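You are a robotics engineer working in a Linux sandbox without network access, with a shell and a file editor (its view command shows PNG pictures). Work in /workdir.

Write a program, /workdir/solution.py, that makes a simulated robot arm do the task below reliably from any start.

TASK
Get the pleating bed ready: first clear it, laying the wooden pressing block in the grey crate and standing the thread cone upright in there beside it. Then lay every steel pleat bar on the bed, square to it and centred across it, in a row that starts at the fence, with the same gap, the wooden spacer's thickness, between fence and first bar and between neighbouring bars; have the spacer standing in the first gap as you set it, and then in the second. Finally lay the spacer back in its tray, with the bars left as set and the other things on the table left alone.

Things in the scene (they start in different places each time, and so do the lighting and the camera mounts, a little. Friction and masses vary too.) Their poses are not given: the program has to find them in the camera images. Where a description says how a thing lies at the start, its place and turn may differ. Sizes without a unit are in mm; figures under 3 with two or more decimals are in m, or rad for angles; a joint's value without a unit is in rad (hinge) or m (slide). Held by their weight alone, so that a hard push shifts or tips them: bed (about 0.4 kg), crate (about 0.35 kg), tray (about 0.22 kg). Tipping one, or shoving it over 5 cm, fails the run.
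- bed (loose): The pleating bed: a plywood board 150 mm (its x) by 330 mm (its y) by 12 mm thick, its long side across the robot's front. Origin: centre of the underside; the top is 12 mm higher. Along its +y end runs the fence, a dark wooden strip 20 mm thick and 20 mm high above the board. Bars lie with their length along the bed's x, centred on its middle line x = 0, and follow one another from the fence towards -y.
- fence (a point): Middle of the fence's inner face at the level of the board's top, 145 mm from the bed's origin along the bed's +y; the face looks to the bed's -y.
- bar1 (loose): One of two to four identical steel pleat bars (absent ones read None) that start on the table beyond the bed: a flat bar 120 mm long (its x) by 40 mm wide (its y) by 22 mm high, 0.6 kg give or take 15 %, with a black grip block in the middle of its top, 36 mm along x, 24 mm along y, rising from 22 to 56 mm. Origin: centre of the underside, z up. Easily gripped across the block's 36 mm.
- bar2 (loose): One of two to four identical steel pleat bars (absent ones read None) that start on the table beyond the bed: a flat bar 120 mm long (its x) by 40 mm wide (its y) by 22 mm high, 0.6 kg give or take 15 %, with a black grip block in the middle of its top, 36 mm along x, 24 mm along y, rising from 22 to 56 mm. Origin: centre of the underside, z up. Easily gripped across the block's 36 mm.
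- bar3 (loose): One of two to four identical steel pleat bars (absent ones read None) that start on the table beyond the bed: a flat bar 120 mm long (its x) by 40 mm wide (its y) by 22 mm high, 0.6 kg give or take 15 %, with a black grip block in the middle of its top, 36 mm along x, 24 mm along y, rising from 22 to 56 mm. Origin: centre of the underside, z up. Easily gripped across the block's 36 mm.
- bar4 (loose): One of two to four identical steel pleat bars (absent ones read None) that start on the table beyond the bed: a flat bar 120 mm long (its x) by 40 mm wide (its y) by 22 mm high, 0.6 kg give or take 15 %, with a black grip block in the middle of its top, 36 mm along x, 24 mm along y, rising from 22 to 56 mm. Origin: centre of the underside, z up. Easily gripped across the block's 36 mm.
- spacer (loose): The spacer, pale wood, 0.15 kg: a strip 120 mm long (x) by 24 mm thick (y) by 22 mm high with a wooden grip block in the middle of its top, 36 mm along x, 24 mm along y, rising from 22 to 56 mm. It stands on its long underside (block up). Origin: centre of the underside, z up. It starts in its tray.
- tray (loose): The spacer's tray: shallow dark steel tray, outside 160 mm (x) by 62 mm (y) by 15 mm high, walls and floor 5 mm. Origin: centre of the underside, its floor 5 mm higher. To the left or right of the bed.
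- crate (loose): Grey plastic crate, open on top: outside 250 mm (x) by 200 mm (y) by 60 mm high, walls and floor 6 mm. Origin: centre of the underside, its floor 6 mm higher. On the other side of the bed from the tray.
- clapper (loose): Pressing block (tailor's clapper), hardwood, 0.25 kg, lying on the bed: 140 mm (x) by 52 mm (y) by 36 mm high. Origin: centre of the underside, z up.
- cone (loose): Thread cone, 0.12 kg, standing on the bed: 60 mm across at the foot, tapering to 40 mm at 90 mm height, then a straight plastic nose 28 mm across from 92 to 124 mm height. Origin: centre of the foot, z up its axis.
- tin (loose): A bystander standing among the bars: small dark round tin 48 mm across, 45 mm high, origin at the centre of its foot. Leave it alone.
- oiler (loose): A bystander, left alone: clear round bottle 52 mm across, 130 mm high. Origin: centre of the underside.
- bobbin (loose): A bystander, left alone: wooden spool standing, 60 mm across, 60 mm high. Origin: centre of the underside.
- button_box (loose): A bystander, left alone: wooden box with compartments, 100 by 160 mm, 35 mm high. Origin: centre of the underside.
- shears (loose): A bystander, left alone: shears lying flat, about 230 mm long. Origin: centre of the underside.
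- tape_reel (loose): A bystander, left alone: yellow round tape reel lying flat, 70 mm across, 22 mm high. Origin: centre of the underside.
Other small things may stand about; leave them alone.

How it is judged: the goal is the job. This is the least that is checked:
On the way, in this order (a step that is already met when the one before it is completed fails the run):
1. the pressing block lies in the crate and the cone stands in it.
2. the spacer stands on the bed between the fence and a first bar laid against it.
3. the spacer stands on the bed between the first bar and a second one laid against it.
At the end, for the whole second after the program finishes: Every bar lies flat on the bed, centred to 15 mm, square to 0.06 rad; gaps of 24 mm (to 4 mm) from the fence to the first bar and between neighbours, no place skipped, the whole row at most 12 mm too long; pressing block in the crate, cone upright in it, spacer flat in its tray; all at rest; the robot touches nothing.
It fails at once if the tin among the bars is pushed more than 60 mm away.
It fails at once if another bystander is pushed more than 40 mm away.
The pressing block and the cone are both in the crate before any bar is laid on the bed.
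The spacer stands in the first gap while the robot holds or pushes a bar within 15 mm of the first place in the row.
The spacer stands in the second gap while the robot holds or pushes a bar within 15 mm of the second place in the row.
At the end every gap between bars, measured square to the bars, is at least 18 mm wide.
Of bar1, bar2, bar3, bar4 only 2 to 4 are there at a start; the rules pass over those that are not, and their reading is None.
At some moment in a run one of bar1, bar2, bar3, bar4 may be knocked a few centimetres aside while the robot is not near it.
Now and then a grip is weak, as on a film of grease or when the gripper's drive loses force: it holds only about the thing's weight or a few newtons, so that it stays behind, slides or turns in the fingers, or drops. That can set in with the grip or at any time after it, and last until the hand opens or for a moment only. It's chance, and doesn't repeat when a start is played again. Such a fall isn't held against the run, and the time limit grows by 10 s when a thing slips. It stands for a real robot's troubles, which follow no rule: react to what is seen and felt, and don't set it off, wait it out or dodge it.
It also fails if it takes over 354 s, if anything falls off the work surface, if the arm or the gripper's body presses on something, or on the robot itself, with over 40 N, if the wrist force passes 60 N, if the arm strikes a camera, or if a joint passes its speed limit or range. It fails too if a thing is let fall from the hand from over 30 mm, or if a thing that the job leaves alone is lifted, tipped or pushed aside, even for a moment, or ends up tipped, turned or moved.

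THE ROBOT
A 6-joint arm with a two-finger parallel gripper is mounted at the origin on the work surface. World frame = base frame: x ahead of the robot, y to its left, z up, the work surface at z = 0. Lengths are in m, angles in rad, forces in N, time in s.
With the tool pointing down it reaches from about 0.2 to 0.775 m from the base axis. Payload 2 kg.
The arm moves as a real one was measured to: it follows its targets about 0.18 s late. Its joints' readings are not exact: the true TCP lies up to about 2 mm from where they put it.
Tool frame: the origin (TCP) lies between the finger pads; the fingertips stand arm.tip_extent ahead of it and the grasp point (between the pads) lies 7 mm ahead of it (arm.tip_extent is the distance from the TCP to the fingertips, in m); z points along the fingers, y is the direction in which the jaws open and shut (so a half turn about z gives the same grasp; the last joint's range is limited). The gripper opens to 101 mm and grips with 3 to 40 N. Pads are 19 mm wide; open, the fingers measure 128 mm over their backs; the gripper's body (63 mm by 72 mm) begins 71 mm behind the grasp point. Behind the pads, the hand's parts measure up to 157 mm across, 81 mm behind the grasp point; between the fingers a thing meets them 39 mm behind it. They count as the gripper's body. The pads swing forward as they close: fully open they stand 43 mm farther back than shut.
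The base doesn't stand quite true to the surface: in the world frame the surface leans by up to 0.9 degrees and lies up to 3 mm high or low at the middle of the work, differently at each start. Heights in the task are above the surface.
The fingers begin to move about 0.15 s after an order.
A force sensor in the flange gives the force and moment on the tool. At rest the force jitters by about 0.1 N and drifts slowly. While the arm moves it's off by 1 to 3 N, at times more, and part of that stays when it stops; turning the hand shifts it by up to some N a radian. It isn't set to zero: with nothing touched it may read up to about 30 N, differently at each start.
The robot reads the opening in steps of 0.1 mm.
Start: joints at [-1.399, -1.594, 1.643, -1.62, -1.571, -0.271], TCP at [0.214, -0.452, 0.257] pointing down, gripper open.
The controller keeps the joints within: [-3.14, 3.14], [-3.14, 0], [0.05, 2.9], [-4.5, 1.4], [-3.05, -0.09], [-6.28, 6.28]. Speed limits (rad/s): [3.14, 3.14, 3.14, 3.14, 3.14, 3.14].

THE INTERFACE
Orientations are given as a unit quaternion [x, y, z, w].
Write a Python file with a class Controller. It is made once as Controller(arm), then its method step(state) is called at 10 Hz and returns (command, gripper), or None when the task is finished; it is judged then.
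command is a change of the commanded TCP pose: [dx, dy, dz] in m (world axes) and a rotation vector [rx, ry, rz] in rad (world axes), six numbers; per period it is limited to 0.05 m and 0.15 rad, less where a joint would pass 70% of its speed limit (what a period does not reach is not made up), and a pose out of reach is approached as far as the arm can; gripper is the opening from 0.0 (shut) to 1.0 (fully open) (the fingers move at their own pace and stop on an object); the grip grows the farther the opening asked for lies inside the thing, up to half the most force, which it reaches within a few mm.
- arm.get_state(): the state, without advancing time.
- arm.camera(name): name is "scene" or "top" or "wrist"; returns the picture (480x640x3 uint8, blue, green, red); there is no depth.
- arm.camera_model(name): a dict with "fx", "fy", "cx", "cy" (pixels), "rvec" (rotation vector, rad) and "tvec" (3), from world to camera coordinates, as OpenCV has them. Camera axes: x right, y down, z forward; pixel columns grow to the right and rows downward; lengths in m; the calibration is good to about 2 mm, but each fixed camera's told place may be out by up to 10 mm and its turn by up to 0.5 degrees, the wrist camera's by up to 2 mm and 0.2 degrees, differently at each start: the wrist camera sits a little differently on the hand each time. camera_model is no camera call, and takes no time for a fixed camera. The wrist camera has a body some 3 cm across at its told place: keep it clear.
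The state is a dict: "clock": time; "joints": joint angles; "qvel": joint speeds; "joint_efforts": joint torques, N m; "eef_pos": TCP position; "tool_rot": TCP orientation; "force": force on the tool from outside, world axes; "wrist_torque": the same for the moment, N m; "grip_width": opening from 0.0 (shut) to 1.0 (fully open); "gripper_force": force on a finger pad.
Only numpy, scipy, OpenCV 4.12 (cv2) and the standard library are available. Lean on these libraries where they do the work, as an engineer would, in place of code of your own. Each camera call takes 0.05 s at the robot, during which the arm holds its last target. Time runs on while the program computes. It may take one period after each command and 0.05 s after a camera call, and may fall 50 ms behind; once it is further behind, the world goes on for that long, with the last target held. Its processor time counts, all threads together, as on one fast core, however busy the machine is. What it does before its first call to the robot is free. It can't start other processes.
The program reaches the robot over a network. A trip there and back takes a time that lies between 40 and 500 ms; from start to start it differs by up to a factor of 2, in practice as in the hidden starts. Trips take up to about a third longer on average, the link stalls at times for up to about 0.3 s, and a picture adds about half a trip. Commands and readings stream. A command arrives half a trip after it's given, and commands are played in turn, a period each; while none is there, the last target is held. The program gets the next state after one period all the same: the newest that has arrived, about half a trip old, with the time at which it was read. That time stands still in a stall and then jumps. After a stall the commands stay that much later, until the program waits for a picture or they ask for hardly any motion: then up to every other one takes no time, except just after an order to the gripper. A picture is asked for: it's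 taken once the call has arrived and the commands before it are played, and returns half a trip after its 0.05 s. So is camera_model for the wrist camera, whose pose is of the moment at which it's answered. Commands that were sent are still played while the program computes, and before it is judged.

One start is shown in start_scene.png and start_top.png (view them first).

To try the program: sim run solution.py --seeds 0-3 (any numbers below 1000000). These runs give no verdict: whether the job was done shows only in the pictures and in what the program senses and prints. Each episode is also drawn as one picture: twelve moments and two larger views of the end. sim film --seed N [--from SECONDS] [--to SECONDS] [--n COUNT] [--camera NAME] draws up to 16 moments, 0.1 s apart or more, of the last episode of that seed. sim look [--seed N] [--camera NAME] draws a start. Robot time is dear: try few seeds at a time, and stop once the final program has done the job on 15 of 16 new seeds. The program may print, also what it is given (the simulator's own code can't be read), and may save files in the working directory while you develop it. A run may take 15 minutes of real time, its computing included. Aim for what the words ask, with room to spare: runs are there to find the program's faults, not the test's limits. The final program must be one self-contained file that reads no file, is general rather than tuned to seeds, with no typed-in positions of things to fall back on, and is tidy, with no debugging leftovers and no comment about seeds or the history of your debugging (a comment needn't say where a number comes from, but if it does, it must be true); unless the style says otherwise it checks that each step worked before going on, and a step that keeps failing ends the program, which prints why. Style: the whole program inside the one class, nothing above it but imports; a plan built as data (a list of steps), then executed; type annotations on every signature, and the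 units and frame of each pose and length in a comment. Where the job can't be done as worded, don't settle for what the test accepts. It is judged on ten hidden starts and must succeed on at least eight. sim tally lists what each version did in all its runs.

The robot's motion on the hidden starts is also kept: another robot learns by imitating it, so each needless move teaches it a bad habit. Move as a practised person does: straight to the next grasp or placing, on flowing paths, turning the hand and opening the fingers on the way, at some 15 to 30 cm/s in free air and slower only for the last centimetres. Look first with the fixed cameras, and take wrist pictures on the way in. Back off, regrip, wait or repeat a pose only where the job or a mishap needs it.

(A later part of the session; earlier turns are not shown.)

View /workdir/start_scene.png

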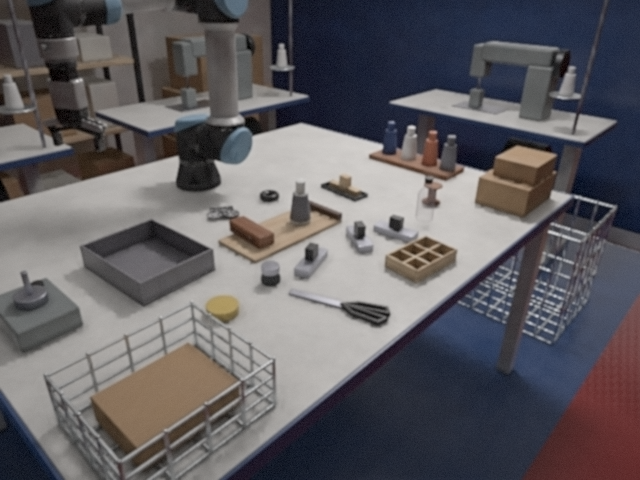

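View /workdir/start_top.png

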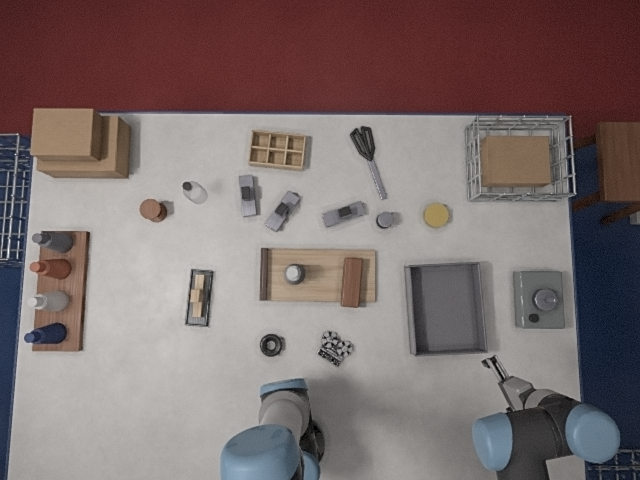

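```bash
cd /workdir && wc -l solution.py && sed -n 1,480p solution.py
```

```bash
cd /workdir && sed -n '480,$p' solution.py
```

```text
1125 solution.py
from __future__ import annotations

import itertools
from collections.abc import Generator, Iterable, Sequence
from dataclasses import dataclass, field

import cv2
import numpy as np
from scipy.ndimage import uniform_filter1d
from scipy.spatial.transform import Rotation


class Controller:
    """Clears the pleating bed, sets the row of bars with the spacer and puts the spacer away.

    The top camera finds the things, the plan is built as a list of steps, and each step is one
    pick and place, aimed by one wrist picture on the way in and checked by one as the hand opens.

    Lengths are in m, angles in rad, forces in N and times in s unless a comment says otherwise.
    A "pose" is a 4x4 matrix from a thing's own frame to the world (base) frame. A "stance" is the
    tool's pose as [x, y, z, yaw, pitch, roll] in the world frame, pitch = roll = 0 pointing down.
    """

    # Solids as boxes (x0, y0, z0, x1, y1, z1): mm, in the thing's own frame.
    BOXES = {
        "bed": [(-75, -165, 0, 75, 165, 12), (-75, 145, 12, 75, 165, 32)],
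        "bar": [(-60, -20, 0, 60, 20, 22), (-18, -12, 22, 18, 12, 56)],
        "spacer": [(-60, -12, 0, 60, 12, 22), (-18, -12, 22, 18, 12, 56)],
        "clapper": [(-70, -26, 0, 70, 26, 36)],
        "clapper on edge": [(-70, -18, 0, 70, 18, 52)],
        "cone": [(-27, -27, 0, 27, 27, 45), (-22, -22, 45, 22, 22, 92), (-14, -14, 92, 14, 14, 124)],
        "oiler": [(-21, -21, 0, 21, 21, 105), (-12, -12, 105, 12, 12, 130)],
        "tray": [(-80, -31, 0, 80, 31, 5), (-80, -26, 5, -75, 26, 15), (75, -26, 5, 80, 26, 15),
                 (-80, -31, 5, 80, -26, 15), (-80, 26, 5, 80, 31, 15)],
        "crate": [(-125, -100, 0, 125, 100, 6), (-125, -94, 6, -119, 94, 60), (119, -94, 6, 125, 94, 60),
                  (-125, -100, 6, 125, -94, 60), (-125, 94, 6, 125, 100, 60)],
    }
    # Outlines of the round things as frustums (radius0, z0, radius1, z1): mm, own frame.
    FRUSTUMS = {"cone": [(30, 0, 30, 10), (30, 12, 22, 88), (14, 92, 14, 123)],
                "oiler": [(26, 0, 26, 85), (11, 116, 11, 130)]}
    # Radii of the rounded edges, box by box, where they matter: mm.
    FILLETS = {"bed": [0.5, 1.0], "bar": [1.0, 2.0], "spacer": [1.0, 2.0], "clapper": [5.0], "clapper on edge": [5.0]}
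    # Points inside a dark part, then inside each part that must look lighter: mm, own frame.
    SHADES = {
        "bar": [[(x, y, 48) for x in (-11, 0, 11) for y in (-5, 5)],
                [(x, y, 17) for x in (40, 46, 52) for y in (-10, 10)],
                [(-x, y, 17) for x in (40, 46, 52) for y in (-10, 10)]],
        "bed": [[(x, 155, 30) for x in range(-50, 51, 20)], [(x, -155, 12) for x in range(-50, 51, 20)]],
        "cone": [[(x, y, 25) for x in (-17, 17) for y in (-17, 17)], [(x, y, 119) for x in (-5, 5) for y in (-5, 5)]],
        "oiler": [[(x, y, 127) for x in (-5, 0, 5) for y in (-4, 4)],
                  [(x, y, 127) for x in (-20, 0, 20) for y in (-20, 20)]],
    }
    WOODEN = {"bar": False, "cone": False, "oiler": False, "spacer": True, "clapper": True, "clapper on edge": True}
    SHARP = ("bed", "bar", "spacer")  # crisp enough for one wrist picture to show their height
    # Height of the face that things are laid on: m, own frame.
    FLOORS = {"bed": 0.012, "crate": 0.006, "tray": 0.005}
    # Grasps: TCP height (m) and hand yaw (rad) in the thing's frame, and width between the pads (m).
    GRASPS = {"bar": (0.045, np.pi / 2, 0.036), "spacer": (0.045, np.pi / 2, 0.036),
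              "clapper": (0.023, 0.0, 0.052), "clapper on edge": (0.035, 0.0, 0.036), "cone": (0.119, 0.0, 0.028)}
    # Things that can tip over, as they then lie: roll about their x (rad) and height of their origin (m).
    TIPPED = {"bar": (np.pi / 2, 0.020), "spacer": (np.pi / 2, 0.012), "cone": (np.pi / 2 + 0.11, 0.030)}

    FENCE_Y, GAP, BAR_WIDTH = 0.145, 0.024, 0.040  # m, along the bed's y
    STROKE, PLAY, SQUEEZE = 0.101, 0.022, 0.012  # m: full opening; opening beyond a thing, and inside it
    FIRM = 12.0  # N on a pad
    PERIOD = 0.1  # s
    SPEED, LIFT_SPEED, NEAR_SPEED, SLOW_SPEED = 0.27, 0.17, 0.12, 0.03  # m/s
    TURN_RATES = (1.2, 0.6, 0.6)  # rad/s of yaw, pitch and roll
    CLUTTER, HEADROOM = 0.060, 0.025  # m above the surface: the low bystanders, and the room left over things
    # Matches, out of 1, at which a thing counts as still there, as found in a new place, and as well measured.
    SEEN, FOUND, SURE = 0.33, 0.48, 0.62
    ROUGHLY = (0.02, 0.02, np.pi)  # a step's slack where the exact place does not matter: m, m, rad
    LEEWAY = 1.4
    DOWN = np.diag([1.0, -1.0, -1.0, 1.0])  # the tool's frame when it points down at yaw 0

    class Mishap(Exception):
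        """Something went wrong that another try at the step may put right."""

    @dataclass(eq=False)
    class Thing:
        kind: str
        pose: np.ndarray  # world frame, m
        match: float = 0.0  # how well it matched the last picture, 0 to 1
        home: np.ndarray | None = None  # pose at which it was first picked up: world frame, m
        lost: bool = False  # the wrist camera missed it, so the top camera has to look for it
        missed_at: list[np.ndarray] = field(default_factory=list)  # where it was not: world frame, m

    @dataclass(eq=False)
    class Step:
        name: str
        thing: Controller.Thing
        base: Controller.Thing | None  # what it is laid on; None for the work surface
        spot: np.ndarray  # pose in the base's frame (world frame without a base), m
        slack: tuple[float, float, float]  # error accepted in the spot's frame: x (m), y (m), yaw (rad)
        after: Controller.Thing | None = None  # the spot's y counts from this bar's middle
        against: Controller.Step | None = None  # the step that stands the spacer in this bar's gap
        lean: float = 0.0  # rad by which the hand leans from the thing's z towards its y in the grasp
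        accepted: bool = False

    class View:
        """One picture with its camera, and the maps that edges are looked for in."""

        EMPHASIS = np.float32([1, 2, 2])  # weight of each tone channel in an edge

        def __init__(self, image: np.ndarray, model: dict, pose: np.ndarray, faint: float) -> None:
            self.pose = pose  # camera to world, m
            self.faint = faint  # change of tone per pixel that may be mere texture
            self.focal = np.array([model["fx"], model["fy"]])  # pixels
            self.centre = np.array([model["cx"], model["cy"]])  # pixels
            # Log lightness, warmth and redness: a shadow changes only the first.
            log = cv2.log(cv2.GaussianBlur(image.astype(np.float32), (0, 0), 0.7) + 12)
            self.tone = cv2.transform(log, np.float32([[1 / 3, 1 / 3, 1 / 3], [-1, 0, 1], [1, -2, 1]]))
            self.grains: dict[int, np.ndarray] = {}
            self.free = np.pad(np.ones(np.subtract(image.shape[:2], 8), np.uint8), 4)  # 0 where nothing shows
            self.live = self.free  # 0 where edges are not to count

        def grain(self, pixels: float) -> np.ndarray:
            """Cosine and sine of twice the edge normals' angle at this coarseness, fading where edges are faint."""
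            level = max(0, round(np.log2(pixels)))
            if level not in self.grains:
                tone = self.tone
                for _ in range(level):
                    tone = cv2.pyrDown(tone)
                gx, gy = (cv2.Sobel(tone, -1, *order, scale=1 / 8) for order in ((1, 0), (0, 1)))
                xx, yy, xy = (cv2.transform(a, self.EMPHASIS[None] ** 2) for a in (gx * gx, gy * gy, gx * gy))
                gain = self.live[::2 ** level, ::2 ** level] / (xx + yy + self.faint ** 2)
                self.grains[level] = cv2.merge([(xx - yy) * gain, 2 * xy * gain])
            return self.grains[level]

        def project(self, points: np.ndarray) -> np.ndarray:
            """Pixels of world points (m)."""
            local = (points - self.pose[:3, 3]) @ self.pose[:3, :3]
            return local[..., :2] / np.maximum(local[..., 2:], 1e-3) * self.focal + self.centre

        def lift(self, pixels: np.ndarray, z: float) -> np.ndarray:
            """World points (m) at which the rays through the pixels reach the world height z (m)."""
            rays = np.c_[(pixels - self.centre) / self.focal, np.ones(len(pixels))] @ self.pose[:3, :3].T
            return self.pose[:3, 3] + rays * (z - self.pose[2, 3]) / rays[:, 2:]

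        def read(self, layer: np.ndarray, points: np.ndarray, shifts: np.ndarray = np.zeros((1, 3))) -> np.ndarray:
            """The layer's values at the points, one row per shift (both world frame, m)."""
            camera = np.c_[np.diag([*self.focal, 1])[:, :2], [*self.centre, 1]] @ self.pose[:3, :3].T
            a, b = np.float32((points - self.pose[:3, 3]) @ camera.T), np.float32(shifts @ camera.T)
            u, v, depth = (a[:, i] + b[:, i, None] for i in range(3))
            depth = np.maximum(depth, 1e-3) * (len(self.tone) / len(layer))
            return cv2.remap(layer, u / depth, v / depth, cv2.INTER_NEAREST)

        def scale(self, point: np.ndarray) -> float:
            """Pixels per metre at a world point (m)."""
            return self.focal[0] / np.linalg.norm(point - self.pose[:3, 3])

    def __init__(self, arm: object) -> None:
        self.arm = arm
        self.boxes = {kind: np.reshape(boxes, (-1, 2, 3)) / 1000 for kind, boxes in self.BOXES.items()}  # m
        self.edges = {kind: self.box_edges(kind) for kind in self.boxes}
        self.things: list[Controller.Thing] = []
        self.held: Controller.Thing | None = None
        self.errand: Controller.Step | None = None  # the step for which it is being carried
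        self.gripped_at = np.zeros(3)  # TCP at the last grasp: world frame, m
        self.in_hand = np.eye(4)  # pose of the held thing in the tool frame, m
        self.heights: list[np.ndarray] = []  # measured points of the work surface (world frame, m), with weights
        self.surface = np.zeros(3)  # its plane, z = a x + b y + c: world frame, m
        self.correction = np.eye(4)  # of the top camera's told place: world frame, m
        self.opening = self.STROKE  # m, as ordered
        self.script = self.run()

    def step(self, state: dict) -> tuple[np.ndarray, float] | None:
        self.state = state
        return next(self.script, None)

    # ---------------------------------------------------------------- the plan

    def make_plan(self) -> list[Controller.Step]:
        """The job as a list of steps. Spots are in the frame of what the thing is laid on, m."""
        bed, crate, tray, cone, clapper, spacer = (
            self.all_of(kind)[0] for kind in ("bed", "crate", "tray", "cone", "clapper", "spacer"))
        # The tall cone goes first, and to the crate's far side, where it is out of the hand's way.
        far = -np.sign(self.relative(crate.pose, bed.pose)[1, 3])
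        floor, board = self.FLOORS["crate"], self.FLOORS["bed"]
        plan = [
            self.Step("cone into the crate", cone, crate, self.frame(-0.068, far * 0.043, floor), self.ROUGHLY),
            self.Step("block into the crate", clapper, crate, self.frame(0.03, -far * 0.018, floor), (0.1, 0.07, np.pi)),
        ]
        before = None
        for n, bar in enumerate(self.all_of("bar"), 1):
            face = -self.BAR_WIDTH / 2 if before else self.FENCE_Y
            gauge = None
            if n <= 2:
                gauge = self.Step(f"spacer into gap {n}", spacer, bed, self.frame(0, face - self.GAP / 2, board),
                                  (0.012, 0.0035, 0.04), before)
                plan.append(gauge)
            plan.append(self.Step(f"bar {n} onto the bed", bar, bed,
                                  self.frame(0, face - self.GAP - self.BAR_WIDTH / 2, board),
                                  (0.008, 0.002, 0.033), before, gauge))
            before = bar
        plan.append(self.Step("spacer into the tray", spacer, tray, self.frame(z=self.FLOORS["tray"]),
                              (0.015, 0.014, 0.2)))
        return plan

    def run(self) -> Generator:
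        """Look, plan, carry the steps out, and check the result."""
        self.stance = self.stance_of(self.tool_pose())  # as ordered: world frame, m and rad
        self.parking = self.tool_pose()  # world frame, m; here the arm is out of the top camera's way
        try:
            self.survey()
            plan = self.make_plan()
            for count in range(1, len(plan) + 1):
                yield from self.work_off(plan[:count])
            yield from self.withdraw()
            self.review()
            if self.unmet(plan):
                yield from self.work_off(plan)
                yield from self.withdraw()
            print("Done: the bed is ready.")
        except self.Mishap as reason:
            print(f"Stopped: {reason}.")

    def work_off(self, steps: list[Controller.Step]) -> Generator:
        """Do the last of the steps; earlier work that is found disturbed is redone first."""
        for tries in itertools.count():
            step = self.next_step(steps)
            if not step:
                return
            if tries == 16 or len(step.thing.missed_at) > 3:
                raise self.Mishap(f"'{step.name}' keeps failing")
            yield from self.attempt(step, steps)

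    def unmet(self, steps: list[Controller.Step]) -> list[Controller.Step]:
        """Those of the steps so far whose result should still stand, and does not."""
        last = steps[-1]
        due = [s for s in steps if s.thing.kind != "spacer" or s is last or (s is last.against and not self.met(last))]
        for step in due:  # what has been accepted gets leeway, so that measuring noise does not undo it
            step.accepted = self.met(step, self.LEEWAY if step.accepted else 1.0)
        return [step for step in due if not step.accepted]

    def next_step(self, steps: list[Controller.Step]) -> Controller.Step | None:
        """The first unmet step, or the move that has to come before it."""
        if self.held and self.errand not in steps:
            return self.errand
        for step in self.unmet(steps):
            in_the_way = self.held if self.held not in (None, step.thing) else self.blocker(step)
            if in_the_way:
                step = self.Step(f"{in_the_way.kind} out of the way", in_the_way, None, in_the_way.home, self.ROUGHLY)
            thing = step.thing
            if thing is not self.held and thing.match >= self.SEEN and thing.pose[2, 2] < 0.6:
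                return self.righting_step(thing)
            return step
        return None

    def righting_step(self, thing: Controller.Thing) -> Controller.Step:
        """Stand a tipped thing on the bed with a leaning hand; if that has no room, first lay it where it has."""
        spin = np.arctan2(-thing.pose[2, 0], thing.pose[2, 1])  # rad about its own z that brings its y uppermost
        thing.pose = thing.pose @ self.frame(yaw=spin if thing.kind == "cone" else spin - self.half_turns(spin))
        bed = self.all_of("bed")[0]
        for name, lean, attitude in (("upright", np.pi / 4, np.eye(4)), ("round", np.pi / 2, self.tipped(thing.kind))):
            if self.room(thing, thing.pose @ self.hold_of(thing.kind, lean)) < 0:
                continue
            # Spots in the bed's frame, from its free end towards the fence: m and rad.
            for y, x, yaw in itertools.product(np.arange(-0.138, 0.12, 0.02), (0, -0.05), np.arange(8) * np.pi / 4):
                spot = self.frame(x, y, self.FLOORS["bed"], yaw) @ attitude
                if self.spot_is_free(thing, bed, spot) and all(
                        self.room(thing, bed.pose @ spot @ self.hold_of(thing.kind, a)) > 0 for a in (lean, np.pi / 4)):
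                    return self.Step(f"turn the {thing.kind} {name}", thing, bed, spot, self.ROUGHLY, lean=lean)
        raise self.Mishap(f"the {thing.kind} has tipped over where the hand has no room to right it")

    def attempt(self, step: Controller.Step, steps: list[Controller.Step]) -> Generator:
        """One try at a step, given up if its pictures show that something else has to be done instead."""
        try:
            if not self.held:
                yield from self.approach(step)
                now = self.next_step(steps)
                if not now or now.name != step.name or not self.lined_up(step):
                    return
                yield from self.grasp(step)
            yield from self.carry(step)
            if self.next_step(steps) is not step:
                raise self.Mishap("the place is not as it was left")
            yield from self.lay(step)
        except self.Mishap as reason:
            print(f"{self.state['clock']:.1f} s, {step.name}: {reason}.")

    def goal(self, step: Controller.Step) -> np.ndarray:
        """Where the step's thing belongs: world frame, m."""
        if not step.base:
            return step.spot
        y = self.relative(step.base.pose, step.after.pose)[1, 3] if step.after else 0.0  # m, bed frame
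        return step.base.pose @ self.frame(y=y) @ step.spot

    def met(self, step: Controller.Step, leeway: float = 1.0) -> bool:
        """Whether the step's thing stands upright on its spot, to within leeway times the slack."""
        error = self.relative(self.goal(step), step.thing.pose)  # m, the goal's frame
        off = np.abs([error[0, 3], error[1, 3], self.half_turns(self.yaw_of(error))])
        return bool(step.thing is not self.held and step.thing.match >= self.SEEN and np.all(off / leeway < step.slack)
                    and abs(error[2, 3]) < 0.008 and error[2, 2] > np.cos(0.08))

    def blocker(self, step: Controller.Step) -> Controller.Thing | None:
        """A thing that the robot has handled before and that now lies in the step's spot."""
        points = self.apply(self.goal(step), self.edges[step.thing.kind][0] * 0.9 + [0, 0, 0.005])
        for thing in self.things:
            if thing.home is not None and thing is not step.thing and self.distance(thing, points).min() < -0.003:
                return thing
        return None

    def spot_is_free(self, thing: Controller.Thing, bed: Controller.Thing, spot: np.ndarray) -> bool:
        """Whether the thing at a pose in the bed's frame (m) would be on the board and clear of everything else."""
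        points = self.apply(spot, self.edges[thing.kind][0])
        if np.any(points[:, :2] < [-0.078, -0.165]) or np.any(points[:, :2] > [0.078, self.FENCE_Y - 0.01]):
            return False
        points = self.apply(bed.pose, points)
        return all(self.distance(t, points).min() > 0.01 for t in self.things if t not in (thing, bed))

    def room(self, thing: Controller.Thing, tool: np.ndarray) -> float:
        """Clearance (m) of the open hand at a tool pose (world frame, m) from all but this thing."""
        wrist = self.apply(tool, np.array([0, 0, -0.32]))  # m, world frame
        if tool[2, 2] > -0.9 and not (0.32 < np.hypot(*wrist[:2]) < 0.8 and wrist[0] > 0.1):
            return -np.inf  # the arm cannot lean the hand that way here
        fingers = np.vstack(self.hand_parts(self.GRASPS[thing.kind][2] + self.PLAY))  # m, tool frame
        body = np.mgrid[-0.032:0.032:3j, -0.036:0.036:5j, -0.2:-0.064:8j].reshape(3, -1).T  # m, tool frame
        camera = self.mount[:3, 3] + 0.025 * np.vstack([np.eye(3), -np.eye(3)])  # m, tool frame
        points = self.apply(tool, np.vstack([fingers, body, camera]))
        return min(self.distance(t, points).min() for t in self.things if t is not thing)

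    # ---------------------------------------------------------------- pick and place

    def hold_of(self, kind: str, lean: float) -> np.ndarray:
        """The tool's pose in the grasped thing's frame (m), for a hand that leans by this angle (rad)."""
        height, yaw, _ = self.GRASPS[kind]
        if not lean:
            return self.frame(z=height, yaw=yaw) @ self.DOWN
        # On a tipped thing the TCP goes as low as leaves the fingertips above the ground.
        height -= 0.004 if kind == "cone" or lean > 1 else 0.0
        y = max(0.025 - self.apply(self.tipped(kind), np.array([0, 0, height]))[2], 0.0)
        return self.rigid(Rotation.from_euler("ZY", [np.pi / 2, lean]), [0, y, height]) @ self.DOWN

    def grasp_pose(self, step: Controller.Step) -> np.ndarray:
        """Tool pose (world frame, m) for the grasp that needs the least turning on the way to the goal."""
        thing = step.thing
        if not step.lean:
            turn = self.yaw_of(self.relative(thing.pose, self.goal(step)))
            thing.pose = thing.pose @ self.frame(yaw=turn if thing.kind == "cone" else turn - self.half_turns(turn))
        return thing.pose @ self.hold_of(thing.kind, step.lean)

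    def clear_grasp(self, step: Controller.Step) -> np.ndarray:
        """The grasp's tool pose (world frame, m); shifted on the block, or else leant, if something is in the way."""
        if step.thing.kind.startswith("clapper"):  # changes in the tool frame, m and rad
            changes = [self.frame(x, 0, z) for x in (0, 0.022, -0.022, 0.044, -0.044) for z in (0, -0.015)]
        else:
            changes = [self.rigid(Rotation.from_euler("y", a), np.zeros(3)) for a in (0, 0.15, -0.15, 0.3, -0.3)]
        targets = [self.grasp_pose(step) @ change for change in changes]
        rooms = np.minimum([self.room(step.thing, target) for target in targets], 0.003)  # m; more is no better
        if rooms.max() < -0.003 and step.thing.kind != "bar":  # at a bar the fingers stay within its own length
            raise self.Mishap(f"the hand has no room to grip the {step.thing.kind}")
        return targets[np.argmax(rooms) if rooms.max() > 0 else 0]

    def lined_up(self, step: Controller.Step) -> bool:
        """Whether the hand can go straight in from where it took its picture."""
        offset = self.relative(self.grasp_pose(step), self.pose_of(self.stance))  # m, frame of the grasp
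        return np.linalg.norm(offset[:2, 3]) < 0.08 and Rotation.from_matrix(offset[:3, :3]).magnitude() < 0.8

    def approach(self, step: Controller.Step) -> Generator:
        """Bring the open hand up to the thing and find it with the wrist camera."""
        thing = step.thing
        if thing.lost:
            yield from self.travel(self.parking, self.STROKE)
            yield from self.hold(2)
            self.seek(thing)
        middle = self.middle(thing)  # m, world frame
        astray, stayed = thing.match < self.SEEN, np.linalg.norm(middle[:2] - self.gripped_at[:2]) < 0.02
        back = 0.065 if not astray else 0.1 if stayed else 0.19  # m from the grasp to where the picture is taken
        if astray:
            thing.pose = self.seat(self.frame(*middle, self.yaw_of(thing.pose)), self.base_at(middle))
        yield from self.travel(self.grasp_pose(step) @ self.frame(z=-back), self.GRASPS[thing.kind][2] + self.PLAY)
        yield from self.hold(1)
        view = self.wrist_view()
        if not self.heights:
            self.register(view)
        self.track_base(view, self.base_at(self.middle(thing)), thing)
        self.track(view, thing, reach=0.06)
        if thing.match < (0.75 if astray and not stayed else 0.55):
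            self.recover(view, thing, [self.middle(thing)], self.FOUND)
        thing.lost = thing.match < (self.FOUND if astray else self.SEEN)
        if thing.lost:
            thing.match = 0.0
            thing.missed_at.append(self.middle(thing))
            raise self.Mishap(f"the {thing.kind} is not where it was expected")

    def grasp(self, step: Controller.Step) -> Generator:
        """Go in, close the fingers and check that they hold the thing firmly."""
        thing, target = step.thing, self.clear_grasp(step)
        width = self.GRASPS[thing.kind][2]  # m
        thing.missed_at.clear()
        if thing.home is None:
            thing.home = thing.pose
        aside = np.linalg.norm(self.relative(target, self.pose_of(self.stance))[:2, 3])  # m
        yield from self.move([(target @ self.frame(z=-min(0.035 + 2 * aside, 0.065)), self.LIFT_SPEED),
                              (target, self.NEAR_SPEED)])
        for _ in range(2):
            yield from self.close(width)
            if abs(self.width() - width) < 0.005 and self.state["gripper_force"] > self.FIRM:
                self.held, self.in_hand, self.gripped_at = thing, self.relative(target, thing.pose), target[:3, 3]
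                return
            thing.lost = self.width() < self.opening + 0.003
            yield from self.let_go(width)
            if thing.lost:
                break
        thing.match = 0.0
        raise self.Mishap("the fingers got no firm hold")

    def close(self, width: float) -> Generator:
        """Close the fingers on a thing of this width (m), until they press firmly or have come to a stop."""
        self.opening = width - self.SQUEEZE
        deadline = self.state["clock"] + self.lag + 1.0
        while self.state["gripper_force"] < self.FIRM and self.state["clock"] < deadline:
            if self.width() < width + 0.001:
                deadline = min(deadline, self.state["clock"] + 1.5 * self.PERIOD)
            yield from self.hold(1)

    def carry(self, step: Controller.Step) -> Generator:
        """Bring the thing over its spot, then measure it, its base and its neighbours in one picture."""
        self.errand = step
        # From this high, the pale spacer's ends show against the table rather than the pale bed.
        hover = self.frame(z=0.055) @ self.goal(step) @ self.frame(y=0.011 * self.open_side(step))
        yield from self.travel(hover @ np.linalg.inv(self.in_hand), self.opening)
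        yield from self.hold(2)
        view = self.wrist_view()
        self.check_hold()
        self.track_held(view)
        self.track_base(view, None if step.lean else step.base, step.thing)

    def open_side(self, step: Controller.Step) -> float:
        """Sign along the bed's y of the side from which the thing is slid up to its neighbour, if any."""
        if step.lean or not step.base or step.base.kind != "bed":
            return 0.0
        spacer = self.all_of("spacer")[0]
        x, y = self.relative(self.goal(step), spacer.pose)[:2, 3]  # m, the goal's frame
        return 1.0 if spacer is not step.thing and abs(x) < 0.12 and -0.05 < y < 0 else -1.0

    def lay(self, step: Controller.Step) -> Generator:
        """Slide the thing up to its neighbour, lower it until it is felt to stand, let go and check."""
        goal, thing, side = self.goal(step), step.thing, self.open_side(step)
        if step.against and self.met(step.against, self.LEEWAY):
            # A spacer that stands proud is pushed home; otherwise the bar goes on until it meets it.
            spacer_y = self.relative(goal, step.against.thing.pose)[1, 3]  # m, the goal's frame
            goal = goal @ self.frame(y=np.clip(spacer_y - (self.GAP + self.BAR_WIDTH) / 2, 0, 0.001) + 0.0003)
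        to_tool = np.linalg.inv(self.in_hand)
        short = 0.0025 if side else 0.008 if step.lean else 0.004  # m above the goal, by how well heights are known
        carried = self.state["force"][2]
        yield from self.move([(self.frame(z=short + 0.009) @ goal @ self.frame(y=0.008 * side) @ to_tool, self.NEAR_SPEED),
                              (self.frame(z=short) @ goal @ to_tool, self.SLOW_SPEED)])
        yield from self.touch_down(carried)
        felt = (self.tool_pose() @ self.in_hand)[:3, 3]  # m, world frame
        if step.base and not step.lean and abs(felt[2] - goal[2, 3]) < 0.006:
            self.note_height(felt - [0, 0, self.FLOORS[step.base.kind]], 1.5)
        thing.pose, thing.match, self.held = goal, 0.0, None
        yield from self.let_go(self.GRASPS[thing.kind][2])
        if step.lean:  # the look before the next grasp checks it
            thing.match = self.SURE
            return
        view = self.wrist_view()
        self.track_base(view, step.base, thing)
        self.track(view, thing)
        if not self.met(step):
            raise self.Mishap(f"the {thing.kind} did not come to rest on its spot")

    def touch_down(self, carried: float) -> Generator:
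        """Creep down until the upward force exceeds that while carrying (N), then ease off."""
        lowest = self.stance[2] - 0.015  # m, world frame
        read_at = None
        while self.state["force"][2] < carried + 2.5 and self.stance[2] > lowest:
            self.check_hold()
            stalled, read_at = self.state["clock"] == read_at, self.state["clock"]
            # The arm runs on for one lag after the touch: this pace keeps that to 1.5 mm.
            sink = 0.0 if stalled else 0.0015 * self.PERIOD / self.lag  # m
            yield self.order(self.stance - [0, 0, sink, 0, 0, 0])
        yield self.order(np.r_[self.stance[:2], self.state["eef_pos"][2] - 0.0004, self.stance[3:]])

    def let_go(self, width: float) -> Generator:
        """Open the fingers clear of a thing of this width (m)."""
        self.opening = width + self.PLAY
        deadline = self.state["clock"] + self.lag + 1.0
```

```text
        deadline = self.state["clock"] + self.lag + 1.0
        while (self.width() < width + 0.003 or self.state["gripper_force"] > 1) and self.state["clock"] < deadline:
            yield from self.hold(1)

    def check_hold(self) -> None:
        """Follow the held thing, and notice when the fingers have closed on nothing."""
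        if self.held and self.width() < self.opening + 0.005:
            thing, self.held = self.held, None
            velocity = (self.stance[:2] - self.state["eef_pos"][:2]) / self.lag  # m/s, world frame
            thing.pose, thing.match = self.frame(*0.15 * velocity) @ thing.pose, 0.0  # it flies on as it falls
            raise self.Mishap(f"the {thing.kind} slipped out of the fingers")
        if self.held and self.state["gripper_force"] > 0.1:
            self.held.pose = self.tool_pose() @ self.in_hand

    def withdraw(self) -> Generator:
        """Lift the hand clear."""
        yield from self.move([(self.frame(z=0.08) @ self.pose_of(self.stance), self.LIFT_SPEED)])

    # ---------------------------------------------------------------- motion

    def order(self, stance: np.ndarray) -> tuple[np.ndarray, float]:
        """The command that takes the ordered stance to this one."""
        turn = self.pose_of(stance)[:3, :3] @ self.pose_of(self.stance)[:3, :3].T
        command = np.r_[stance[:3] - self.stance[:3], Rotation.from_matrix(turn).as_rotvec()]
        self.stance = stance
        return command, self.opening / self.STROKE

    def hold(self, periods: int) -> Generator:
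        for _ in range(periods):
            yield self.order(self.stance)

    def move(self, legs: list[tuple[np.ndarray, float]], opening: float | None = None) -> Generator:
        """Flow through tool poses (world frame, m), each with its speed (m/s); set the opening (m) half way."""
        stances = np.array([self.stance] + [self.stance_of(pose) for pose, _ in legs])
        strides = np.diff(stances, axis=0)
        times = np.r_[0, np.cumsum(np.maximum(np.linalg.norm(strides[:, :3], axis=1) / [speed for _, speed in legs],
                                              np.linalg.norm(strides[:, 3:] / self.TURN_RATES, axis=1)) + 1e-6)]
        # A running mean over the straight legs ramps the speed and rounds the corners.
        ramp, fine = 0.35, self.PERIOD / 10  # s
        ticks = np.arange(10 * np.ceil((times[-1] + ramp) / self.PERIOD) + 1) * fine - ramp / 2
        path = np.stack([np.interp(ticks, times, column) for column in stances.T], axis=1)
        path = uniform_filter1d(path, round(ramp / fine), axis=0, mode="nearest")[10::10]
        quiet = self.state["force"]
        for n, stance in enumerate(path):
            if opening is not None and n >= len(path) / 2:
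                self.opening = opening
            self.check_hold()
            if np.linalg.norm(self.state["force"] - quiet) > 22:
                yield self.order(self.stance_of(self.tool_pose()))
                raise self.Mishap("the hand ran into something")
            yield self.order(stance)

    def travel(self, target: np.ndarray, opening: float) -> Generator:
        """Go to a tool pose (world frame, m) in an arch just high enough for what lies on the way."""
        start = self.pose_of(self.stance)
        line = np.linspace(start[:3, 3], target[:3, 3], 30)
        line[:, 2] = np.c_[line[:, :2], np.ones(len(line))] @ self.surface + 0.02
        tops = [self.apply(t.pose, self.edges[t.kind][0])[:, 2].max() for t in self.things
                if t is not self.held and self.distance(t, line).min() < 0.075]
        hang = self.arm.tip_extent  # m below the TCP
        for pose in (start, target) if self.held else ():
            hang = max(hang, pose[2, 3] - self.apply(pose @ self.in_hand, self.edges[self.held.kind][0])[:, 2].min())
        level = max([line[:, 2].max() - 0.02 + self.CLUTTER] + tops) + self.HEADROOM + hang  # m, world z of the TCP
        up, over = (self.frame(z=max(level - pose[2, 3], 0.0)) @ pose for pose in (start, target))
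        yield from self.move([(up, self.LIFT_SPEED), (over, self.SPEED), (target, self.LIFT_SPEED)], opening)

    def tool_pose(self) -> np.ndarray:
        """The tool's pose as last read: world frame, m."""
        return self.rigid(Rotation.from_quat(self.state["tool_rot"]), self.state["eef_pos"])

    def width(self) -> float:
        """The opening as last read, m."""
        return self.state["grip_width"] * self.STROKE

    def hand_parts(self, width: float) -> list[np.ndarray]:
        """Corners of the hand's convex parts at an opening (m): tool frame, m."""
        half = width / 2
        tip = self.arm.tip_extent - 0.055 + np.sqrt(0.055 ** 2 - (half + 0.003) ** 2)  # the pads swing on links
        pad = [(0.008, y, z) for y in (half + 0.001, half + 0.012) for z in (tip, tip - 0.045)]
        links = [(0.013, y, z) for y, z in ((half + 0.002, tip - 0.045), (half + 0.026, tip - 0.045),
                                            (half + 0.026, tip - 0.06), (0.034, -0.09), (0.004, -0.085))]
        body = [(0.024, y, z) for y in (0.0, 0.04) for z in (-0.078, -0.13)]
        return [np.array([(front * x, side * y, z) for x, y, z in part for front in (-1, 1)])
                for part in (pad, links, body) for side in (-1, 1)]

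    # ---------------------------------------------------------------- finding things with the top camera

    def fixed_view(self, name: str) -> Controller.View:
        model = self.arm.camera_model(name)
        return self.View(self.arm.camera(name), model, self.correction @ self.camera_pose(model), 0.022)

    def survey(self) -> None:
        """Read the cameras' models, time the link, and find everything in one top picture."""
        asked = self.arm.get_state()["clock"]
        self.wrist_model = self.arm.camera_model("wrist")
        self.mount = self.relative(self.tool_pose(), self.camera_pose(self.wrist_model))  # tool frame, m
        view = self.first_view = self.fixed_view("top")
        self.lag = 0.28 + (self.arm.get_state()["clock"] - asked) / 2.5  # s from an order to feeling its effect

        grid = np.mgrid[0.25:0.75:30j, -0.5:0.5:60j, 0:1].reshape(3, -1).T  # m, world frame: the arm's working area
        self.neutral = np.median(view.read(view.tone, grid)[0], axis=0)  # the bare table's tone
        _, warm, red = cv2.split(view.tone - self.neutral)
        wood = self.blobs(view, warm > 0.12, 0.02, 0.008)
        bed = self.discover(view, "bed", [pose @ self.frame(yaw=side * np.pi / 2) for pose, length, breadth in wood
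                                          for side in (-1, 1) if 0.28 < length < 0.42 and 0.12 < breadth < 0.25], 0.03)
        board = np.zeros(warm.shape, np.uint8)
        corners = np.array([(x, y, 0.012) for x, y in ((-0.07, -0.16), (0.07, -0.16), (0.07, 0.14), (-0.07, 0.14))])
        cv2.fillConvexPoly(board, np.int32(view.project(self.apply(bed.pose, corners))), 1)
        reddish = warm + red > np.median((warm + red)[board > 0]) + 0.08
        on_bed, in_tray = self.frame(z=self.FLOORS["bed"]), self.frame(z=self.FLOORS["tray"])
        self.discover(view, "clapper", [on_bed @ pose for pose, _, _ in self.blobs(view, reddish, 0.048, 0.03)
                                        if self.distance(bed, pose[None, :3, 3])[0] < 0.01], 0.02, 0.3)
        self.discover(view, "cone", [on_bed @ pose for pose, _, _ in
                                     self.blobs(view, (warm < 0.12) & (board > 0), 0.06, 0.025)], 0.02, 0.0)
        spacer = self.discover(view, "spacer", [in_tray @ pose for pose, length, breadth in wood
                                                if 0.09 < length < 0.15 and breadth < 0.06], 0.012)
        tray = self.discover(view, "tray", [np.linalg.inv(in_tray) @ spacer.pose], 0.018)
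        side = -np.sign(self.relative(bed.pose, tray.pose)[1, 3])
        self.discover(view, "crate", [self.frame(*bed.pose[:2, 3] + [0, side * 0.4])], 0.28, 0.5)

        spots = self.dark_spots(view)
        # The oiler is the one bystander that stands higher than the hand travels.
        oiler = self.find(view, "oiler", [self.frame(x, y) for x, y, _ in view.lift(spots, 0.127)
                                          if self.open_table(x, y)], 0.006, 0.0)
        if oiler.match > self.FOUND:
            self.things.append(oiler)
        self.discover_bars(view, spots)

    def discover_bars(self, view: Controller.View, spots: np.ndarray) -> None:
        """Try a bar at each dark spot (pixels) of the top picture; the scene camera settles doubtful ones."""
        bars = [self.find(view, "bar", [self.frame(x, y)], 0.008, np.pi / 2) for x, y, _ in view.lift(spots, 0.05)
                if self.open_table(x, y)]
        scene = self.fixed_view("scene")
        for bar in sorted(bars, key=self.match_of, reverse=True):
            if bar.match > 0.3 and self.open_table(*bar.pose[:2, 3]) and len(self.all_of("bar")) < 4:
                if bar.match > 0.48 or bar.match + self.find(scene, "bar", [bar.pose], 0.04, 0.0).match > 0.8:
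                    self.things.append(bar)
        if not self.all_of("bar"):
            raise self.Mishap("the top camera shows no bar")

    def review(self) -> None:
        """Look over the whole result with the top camera, for anything disturbed since it was laid."""
        view, bed = self.fixed_view("top"), self.all_of("bed")[0]
        seen = self.find(view, "bed", [bed.pose], 0.02, 0.06, self.others(bed))
        to_top = seen.pose @ np.linalg.inv(bed.pose)  # from where the bed was to where it shows: world frame, m
        for thing in self.things:
            if thing.kind == "bar":
                still, moved = (self.find(view, "bar", [to_top @ thing.pose], reach, 12 * reach, self.others(thing))
                                for reach in (0.0, 0.06))
                seen = moved if moved.match > still.match + 0.05 else still
                if seen.match >= self.FOUND:
                    thing.pose = self.relative(to_top, seen.pose)
                else:
                    thing.match = 0.0
            elif thing.kind in self.GRASPS and thing.kind != "spacer":
                thing.match = self.find(view, thing.kind, [thing.pose], 0.015, 0.0, self.others(thing)).match

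    def seek(self, thing: Controller.Thing) -> None:
        """Look for a lost thing wherever the top picture has changed since the start."""
        view = self.fixed_view("top")
        change = cv2.GaussianBlur(view.tone - self.first_view.tone, (0, 0), 1.5)
        changed = np.uint8(np.linalg.norm((change - np.median(change, axis=(0, 1))) * view.EMPHASIS, axis=2) > 0.15)
        for known in self.things:
            if known is not thing and known.kind in self.GRASPS:
                hull = cv2.convexHull(np.int32(view.project(self.apply(known.pose, self.edges[known.kind][0]))))
                cv2.fillConvexPoly(changed, hull, 0)
        for place in thing.missed_at:
            cv2.circle(changed, np.int32(view.project(place)).tolist(), round(0.04 * view.scale(place)), 0, -1)
        pixels = np.argwhere(cv2.erode(changed, np.ones((5, 5), np.uint8)))[:, ::-1]
        view.live = cv2.dilate(changed, np.ones((5, 5), np.uint8))
        places = np.unique(np.round(view.lift(pixels, 0.02) / 0.14), axis=0) * 0.14  # m, world frame
        # Even a poor match is worth a look with the wrist camera, which has to confirm it in any case.
        self.recover(view, thing, [p for p in places if self.in_reach(*p[:2], 0.07)], 0.3)
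        found, thing.match = thing.match > 0, 0.0
        if not found:
            thing.missed_at.append(self.middle(thing))
            raise self.Mishap(f"the top camera does not show the {thing.kind}")

    def discover(self, view: Controller.View, kind: str, seeds: list[np.ndarray], reach: float,
                 swing: float = 0.18) -> Controller.Thing:
        """Add the thing that find() gives to the known ones; the job cannot be done without it."""
        thing = self.find(view, kind, seeds, reach, swing)
        if thing.match < self.SEEN:
            raise self.Mishap(f"the top camera does not show the {kind}")
        if kind != "bed":  # the others look the same after half a turn
            thing.pose = self.frame(*thing.pose[:3, 3], self.half_turns(self.yaw_of(thing.pose)))
        self.things.append(thing)
        return thing

    def open_table(self, x: float, y: float) -> bool:
        """Whether a world position (m) is in front of the robot and not taken by a known thing."""
        point = np.array([[x, y, 0.003]])
        return self.in_reach(x, y, 0.1) and all(self.distance(t, point)[0] > 0.012 for t in self.things)

    def blobs(self, view: Controller.View, mask: np.ndarray, z: float,
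              thinnest: float) -> list[tuple[np.ndarray, float, float]]:
        """Pose on the surface, length and breadth of the mask's patches, taken at height z: world frame, m."""
        size = round(thinnest * view.focal[0] / view.pose[2, 3]) | 1  # pixels
        mask = cv2.morphologyEx(np.uint8(mask), cv2.MORPH_OPEN, cv2.getStructuringElement(cv2.MORPH_ELLIPSE, (size, size)))
        found = []
        for contour in cv2.findContours(mask, cv2.RETR_EXTERNAL, cv2.CHAIN_APPROX_SIMPLE)[0]:
            (x, y), (a, b), degrees = cv2.minAreaRect(np.float32(view.lift(contour[:, 0], z)[:, :2]))
            if self.in_reach(x, y):
                found.append((self.frame(x, y, 0, np.radians(degrees + 90 * (a < b))), max(a, b), min(a, b)))
        return found

    @staticmethod
    def dark_spots(view: Controller.View) -> np.ndarray:
        """Pixels at the middle of dark patches that are about a grip block's size in a top picture."""
        depth = cv2.morphologyEx(view.tone[..., 0], cv2.MORPH_BLACKHAT, np.ones((19, 19), np.uint8))
        depth = cv2.GaussianBlur(cv2.erode(depth, np.ones((5, 5), np.uint8)), (0, 0), 1.5)
        return np.argwhere((depth == cv2.dilate(depth, np.ones((11, 11), np.uint8))) & (depth > 0.22))[:, ::-1]

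    # ---------------------------------------------------------------- following things with the wrist camera

    def wrist_view(self) -> Controller.View:
        """A wrist picture with the hand masked out."""
        image = self.arm.camera("wrist")
        self.state = self.arm.get_state()
        tool = self.tool_pose()
        if np.abs(self.state["qvel"]).max() < 0.012:
            self.stance = self.stance_of(tool)  # at rest, any sag or shortfall is taken into the next move
        view = self.View(image, self.wrist_model, tool @ self.mount, 0.035)
        for part in self.hand_parts(self.width()):
            hull = cv2.convexHull(np.int32(view.project(self.apply(tool, part))))
            cv2.fillConvexPoly(view.free, hull, 0)
            cv2.polylines(view.free, [hull], True, 0, 14)
        return view

    def register(self, view: Controller.View) -> None:
        """Correct the top camera's place, and all it has found, by where the wrist camera sees the bed."""
        bed = self.all_of("bed")[0]
        seen = self.find(view, "bed", [bed.pose], 0.03, 0.03, self.others(bed), rise=0.003)
< truncated lines 234-414 >
...nce[Controller.Thing]) -> list[np.ndarray]:
        """Each pose at its best shift (world frame, m; about pitch apart), the best match first."""
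        scores = np.array([self.score(view, kind, pose, others, shifts, pitch) for pose in poses])
        return [self.frame(*shifts[scores[n].argmax()]) @ poses[n] for n in np.argsort(-scores.max(axis=1))]

    def score(self, view: Controller.View, kind: str, pose: np.ndarray, others: Sequence[Controller.Thing],
              shifts: np.ndarray, pitch: float) -> np.ndarray:
        """How well edges and colours agree, 0 to 1, with the solid at the pose plus each shift (world frame, m)."""
        # What hides a small thing at this pose says nothing about shifts that go far.
        far = kind in self.GRASPS and np.abs(shifts).max() > 0.02
        points, normals, weights = self.outline(view, kind, pose, None if far else others)
        if len(points) < 20:
            return np.zeros(len(shifts))
        # The short edges together weigh as much as the long ones: they alone fix the place lengthwise.
        weights /= np.sum(normals @ (normals.T * weights @ normals) * normals, axis=1) + 0.2 * weights.sum()
        grain = view.grain(pitch * view.scale(points.mean(axis=0)))
        wanted = np.c_[normals[:, 0] ** 2 - normals[:, 1] ** 2, 2 * normals.prod(axis=1)] * weights[:, None]
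        score = view.read(grain, points, shifts).reshape(len(shifts), -1) @ np.float32(wanted.ravel() / weights.sum())
        for other in others:  # another thing must not be taken for this one
            if other.kind == kind:
                score *= np.linalg.norm(pose[:3, 3] + shifts - other.pose[:3, 3], axis=1) > 0.012
            elif other.kind in self.GRASPS and kind in self.GRASPS:
                score *= self.distance(other, self.apply(pose, np.array([0, 0, 0.011])) + shifts) > 0.002
        if kind in self.SHADES:
            parts = [self.showing(view, self.apply(pose, np.array(part) / 1000)) for part in self.SHADES[kind]]
            if all(len(part) for part in parts):
                dark, *light = (view.read(view.tone, part, shifts)[..., 0].mean(axis=1) for part in parts)
                score *= np.interp(np.min(light, axis=0) - dark, [0.0, 0.25], [0.4, 1.0])
        if kind in self.WOODEN:
            core = self.showing(view, self.apply(pose, np.vstack(
                [np.linspace(low, high, 9)[2:-2] for low, high in self.boxes[kind]])))
            if len(core):
                wooden = view.read(view.tone, core, shifts)[..., 1] > self.neutral[1] + 0.12
                score *= np.interp((wooden == self.WOODEN[kind]).mean(axis=1), [0.4, 0.9], [0.4, 1.0])
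        return score

    def refine(self, view: Controller.View, kind: str, pose: np.ndarray, axes: np.ndarray, spread: list[float],
               others: Sequence[Controller.Thing]) -> Controller.Thing:
        """Fit the solid's edges to the picture's. Spread: how far the pose may be out along (m) and about (rad) the axes."""
        prior, total = np.diag(np.power(spread, -2.0)), np.zeros(6)
        for span in [max(3, round(0.003 * view.scale(pose[:3, 3])))] * 3 + [3, 2]:  # pixels
            points, normals, weights = self.outline(view, kind, pose, others)
            if len(points) < 20:
                break
            pixels = view.project(points)
            offsets, trust = self.edge_offsets(view, pixels, normals, span)
            motions = [*axes.T, *(np.cross(axis, points - pose[:3, 3]) for axis in axes.T)]
            slopes = np.stack([np.sum((view.project(points + 1e-5 * motion) - pixels) * normals, axis=1) / 1e-5
                               for motion in motions], axis=1)
            change = np.zeros(6)
            for tolerance in span / np.array([1, 1.5, 2, 2]):
                weighted = slopes.T * weights * trust / (1 + ((offsets - slopes @ change) / tolerance) ** 2) ** 2
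                change = np.linalg.solve(weighted @ slopes + prior, weighted @ offsets - prior @ total)
            total += change
            pose = self.rigid(Rotation.from_rotvec(axes @ change[3:]) * Rotation.from_matrix(pose[:3, :3]),
                              pose[:3, 3] + axes @ change[:3])
        return self.Thing(kind, pose, self.score(view, kind, pose, others, np.zeros((1, 3)), 0.001)[0])

    @staticmethod
    def edge_offsets(view: Controller.View, pixels: np.ndarray, normals: np.ndarray,
                     span: int) -> tuple[np.ndarray, np.ndarray]:
        """Distance along each normal to the nearest clear edge within span (both in pixels), and its weight."""
        ticks = np.arange(-span - 1, span + 1.01, 0.5)
        across = pixels[:, None] + ticks[:, None] * normals[:, None]
        along = (normals[:, ::-1] * [-1.2, 1.2])[:, None]
        profile = sum(cv2.remap(view.tone, np.float32(across + k * along), None, cv2.INTER_LINEAR) for k in (-1, 0, 1))
        slope = np.linalg.norm((profile[:, 2:] - profile[:, :-2]) * view.EMPHASIS, axis=2) / 3
        left, mid, right = slope[:, :-2], slope[:, 1:-1], slope[:, 2:]
        trust = ((mid >= left) & (mid > right) & (mid > 0.012)) * mid ** 2 / (mid ** 2 + 0.12 ** 2)
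        peaks = ticks[2:-2] + 0.25 * np.clip((right - left) / np.maximum(2 * mid - left - right, 1e-9), -1, 1)
        best = np.arange(len(pixels)), np.argmax(trust * np.exp(-0.5 * (ticks[2:-2] / span) ** 2), axis=1)
        return peaks[best], trust[best]

    def outline(self, view: Controller.View, kind: str, pose: np.ndarray,
                others: Sequence[Controller.Thing] | None) -> tuple[np.ndarray, np.ndarray, np.ndarray]:
        """Points (world frame, m) on the solid's visible edges, their unit normals in the picture, and weights.

        With None for the others, neither they nor the hand nor the picture's border hide anything.
        """
        eye = view.pose[:3, 3]
        own_eye = (eye - pose[:3, 3]) @ pose[:3, :3]  # m, the solid's frame
        if kind in self.FRUSTUMS:
            points, along = self.round_edges(kind, own_eye)
            weights = np.ones(len(points))
        else:
            clear = ~self.hidden(kind, np.eye(4), own_eye, self.edges[kind][0], -2e-5)
            points, along, outward, radii = (column[clear] for column in self.edges[kind])
            across = np.cross(along, points - own_eye)
            across /= np.linalg.norm(across, axis=1, keepdims=True)
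            # A bulge over 1 makes an edge part of the silhouette; the rest only part two faces.
            bulge = np.sum(across * outward, axis=1, keepdims=True)
            contour = np.abs(bulge) >= 1
            points = points - radii * across * np.where(contour, bulge - np.sign(bulge), 0.3 * bulge)
            # Low edges count less: shadows and reflections blur them.
            weights = np.where(outward @ pose[2, :3] > 0.5, np.where(contour[:, 0], 1.0, 0.7), 0.3)
        points, along = self.apply(pose, points), along @ pose[:3, :3].T
        tangents = (view.project(points + 1e-3 * along) - view.project(points)) / 1e-3
        lengths = np.linalg.norm(tangents, axis=1)
        keep = lengths > 0.35 * view.scale(pose[:3, 3])  # edges seen end on are of no use
        if others is not None:
            keep &= view.read(view.free, points)[0] > 0
            for other in others:
                keep[keep] = ~self.hidden(other.kind, other.pose, eye, points[keep], -0.001)
        return points[keep], tangents[keep, ::-1] * [-1, 1] / lengths[keep, None], weights[keep]

    @staticmethod
    def showing(view: Controller.View, points: np.ndarray) -> np.ndarray:
        """Those world points (m) that are in the picture and not behind the hand."""
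        return points[view.read(view.free, points)[0] > 0]

    def hidden(self, kind: str, pose: np.ndarray, eye: np.ndarray, points: np.ndarray, margin: float) -> np.ndarray:
        """Which points the solid, grown by margin, hides from the eye (all world frame, m)."""
        points, eye = ((p - pose[:3, 3]) @ pose[:3, :3] for p in (points, eye))
        low, high = ((self.boxes[kind][:, n, :, None] + grow - points.T) / (eye - points + 1e-12).T
                     for n, grow in enumerate((-margin, margin)))
        enter, leave = np.minimum(low, high).max(axis=1), np.maximum(low, high).min(axis=1)
        return np.any(np.maximum(enter, 0) < np.minimum(leave, 1), axis=0)

    def box_edges(self, kind: str) -> list[np.ndarray]:
        """Points on the solid's edges, the edges' directions and outward diagonals, and their radii: own frame, m."""
        boxes = self.boxes[kind]
        pitch = max(0.004, np.ptp(boxes[..., 0]) / 32)  # m
        ticks, unit, rows = (np.arange(-50, 50) + 0.5) * pitch, np.eye(3), []
        for n, axis, i, j in itertools.product(range(len(boxes)), range(3), (0, 1), (0, 1)):
            box, u, v = boxes[n], (axis + 1) % 3, (axis + 2) % 3
            stops = ticks[(ticks > box[0, axis] + 0.0015) & (ticks < box[1, axis] - 0.0015)]
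            points = stops[:, None] * unit[axis] + box[i, u] * unit[u] + box[j, v] * unit[v]
            # Of the four quadrants round a line, one is solid at an outer edge and three at an inner one.
            probes = [(points + a * unit[u] + b * unit[v])[:, None] for a in (-1e-4, 1e-4) for b in (-1e-4, 1e-4)]
            solid = sum(((p > boxes[:, 0]) & (p < boxes[:, 1])).all(axis=2).any(axis=1) for p in probes)
            outward = (2 * i - 1) * unit[u] + (2 * j - 1) * unit[v]
            radius = self.FILLETS[kind][n] / 1000 if kind in self.FILLETS else 0.0
            rows += [np.r_[point, unit[axis], outward, radius] for point in points[solid == 1]]
            rows += [np.r_[point, unit[axis], np.zeros(4)] for point in points[solid == 3]]
        return np.hsplit(np.array(rows), [3, 6, 9])

    def round_edges(self, kind: str, eye: np.ndarray) -> tuple[np.ndarray, np.ndarray]:
        """Points and directions on a round thing's rims and flanks, as seen from the eye (own frame, m)."""
        frustums = np.array(self.FRUSTUMS[kind]) / 1000
        angles = np.linspace(0, 2 * np.pi, 32, endpoint=False)
        ring, up = np.c_[np.cos(angles), np.sin(angles), np.zeros(32)], np.array([0.0, 0.0, 1.0])
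        points, along = [], []
        for r0, z0, r1, z1 in frustums:
            points += [r0 * ring + z0 * up, r1 * ring + z1 * up]
            along += [np.cross(up, ring)] * 2
            grazing = (r0 + (r1 - r0) * (eye[2] - z0) / (z1 - z0)) / (np.hypot(*eye[:2]) + 1e-9)
            for side in (-1, 1) if abs(grazing) < 0.9 else ():
                angle = np.arctan2(eye[1], eye[0]) + side * np.arccos(grazing)
                out = np.array([np.cos(angle), np.sin(angle), 0.0])
                points.append(np.linspace(r0 * out + z0 * up, r1 * out + z1 * up, round((z1 - z0) / 0.006)))
                along.append(np.tile(up + out * (r1 - r0) / (z1 - z0), (len(points[-1]), 1)))
        points, along = np.vstack(points), np.vstack(along)
        rays = (eye - points) / np.linalg.norm(eye - points, axis=1, keepdims=True)
        probes = points[:, None] + rays[:, None] * np.geomspace(0.002, 0.12, 16)[:, None]
        radii = np.interp(probes[..., 2], frustums[:, 1::2].ravel(), frustums[:, ::2].ravel(), left=0, right=0)
        clear = np.all(np.hypot(probes[..., 0], probes[..., 1]) > radii - 3e-4, axis=1)
        return points[clear], along[clear]

    # ---------------------------------------------------------------- small helpers

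    def all_of(self, kind: str) -> list[Controller.Thing]:
        return [thing for thing in self.things if thing.kind == kind]

    def others(self, thing: Controller.Thing) -> list[Controller.Thing]:
        """The things near enough to hide part of this one."""
        return [t for t in self.things if t is not thing
                and min(self.distance(thing, t.pose[None, :3, 3])[0], self.distance(t, thing.pose[None, :3, 3])[0]) < 0.07]

    def distance(self, thing: Controller.Thing, points: np.ndarray) -> np.ndarray:
        """Distance (m) from each world point (m) to the thing, negative inside it."""
        local, boxes = self.apply(np.linalg.inv(thing.pose), points)[:, None], self.boxes[thing.kind]
        beyond = np.maximum(boxes[:, 0] - local, local - boxes[:, 1])
        return (np.linalg.norm(np.maximum(beyond, 0), axis=2) + np.minimum(beyond.max(axis=2), 0)).min(axis=1)

    def middle(self, thing: Controller.Thing) -> np.ndarray:
        """The middle of a thing: world frame, m."""
        return self.apply(thing.pose, self.edges[thing.kind][0].mean(axis=0))

    def tipped(self, kind: str) -> np.ndarray:
        """The pose (m) of a thing lying on its side, in a frame on the ground."""
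        roll, height = self.TIPPED[kind]
        return self.rigid(Rotation.from_euler("x", roll), [0, 0, height])

    def pose_of(self, stance: np.ndarray) -> np.ndarray:
        return self.rigid(Rotation.from_euler("ZYX", stance[3:]), stance[:3]) @ self.DOWN

    def stance_of(self, pose: np.ndarray) -> np.ndarray:
        """The stance of a tool pose, with the yaw in the turn that keeps the last joint within its range."""
        yaw, pitch, roll = Rotation.from_matrix((pose @ self.DOWN)[:3, :3]).as_euler("ZYX")
        return np.r_[pose[:3, 3], (yaw + 2.2) % (2 * np.pi) - 2.2, pitch, roll]

    def camera_pose(self, model: dict) -> np.ndarray:
        """A camera's pose: world frame, m."""
        return np.linalg.inv(self.rigid(Rotation.from_rotvec(np.array(model["rvec"])), model["tvec"]))

    @staticmethod
    def in_reach(x: float, y: float, margin: float = 0.0) -> bool:
        """Whether a world position (m) lies ahead of the robot and within its reach plus a margin (m)."""
        return x > 0.12 and 0.2 < np.hypot(x, y) < 0.8 + margin

    @staticmethod
    def match_of(thing: Controller.Thing) -> float:
        return thing.match

    @staticmethod
    def frame(x: float = 0.0, y: float = 0.0, z: float = 0.0, yaw: float = 0.0) -> np.ndarray:
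        """The pose at x, y, z (m), turned by yaw (rad) about z."""
        c, s = np.cos(yaw), np.sin(yaw)
        return np.array([[c, -s, 0, x], [s, c, 0, y], [0, 0, 1, z], [0, 0, 0, 1]])

    @staticmethod
    def rigid(rotation: Rotation, position: Iterable[float]) -> np.ndarray:
        pose = np.eye(4)
        pose[:3, :3], pose[:3, 3] = rotation.as_matrix(), position
        return pose

    @staticmethod
    def relative(frame: np.ndarray, pose: np.ndarray) -> np.ndarray:
        """A pose expressed in another pose's frame."""
        return np.linalg.solve(frame, pose)

    @staticmethod
    def apply(pose: np.ndarray, points: np.ndarray) -> np.ndarray:
        return points @ pose[:3, :3].T + pose[:3, 3]

    @staticmethod
    def yaw_of(pose: np.ndarray) -> float:
        return float(np.arctan2(pose[1, 0], pose[0, 0]))

    @staticmethod
    def half_turns(angle: float) -> float:
        """What is left of an angle (rad) after taking off whole half turns."""
        return (angle + np.pi / 2) % np.pi - np.pi / 2
```

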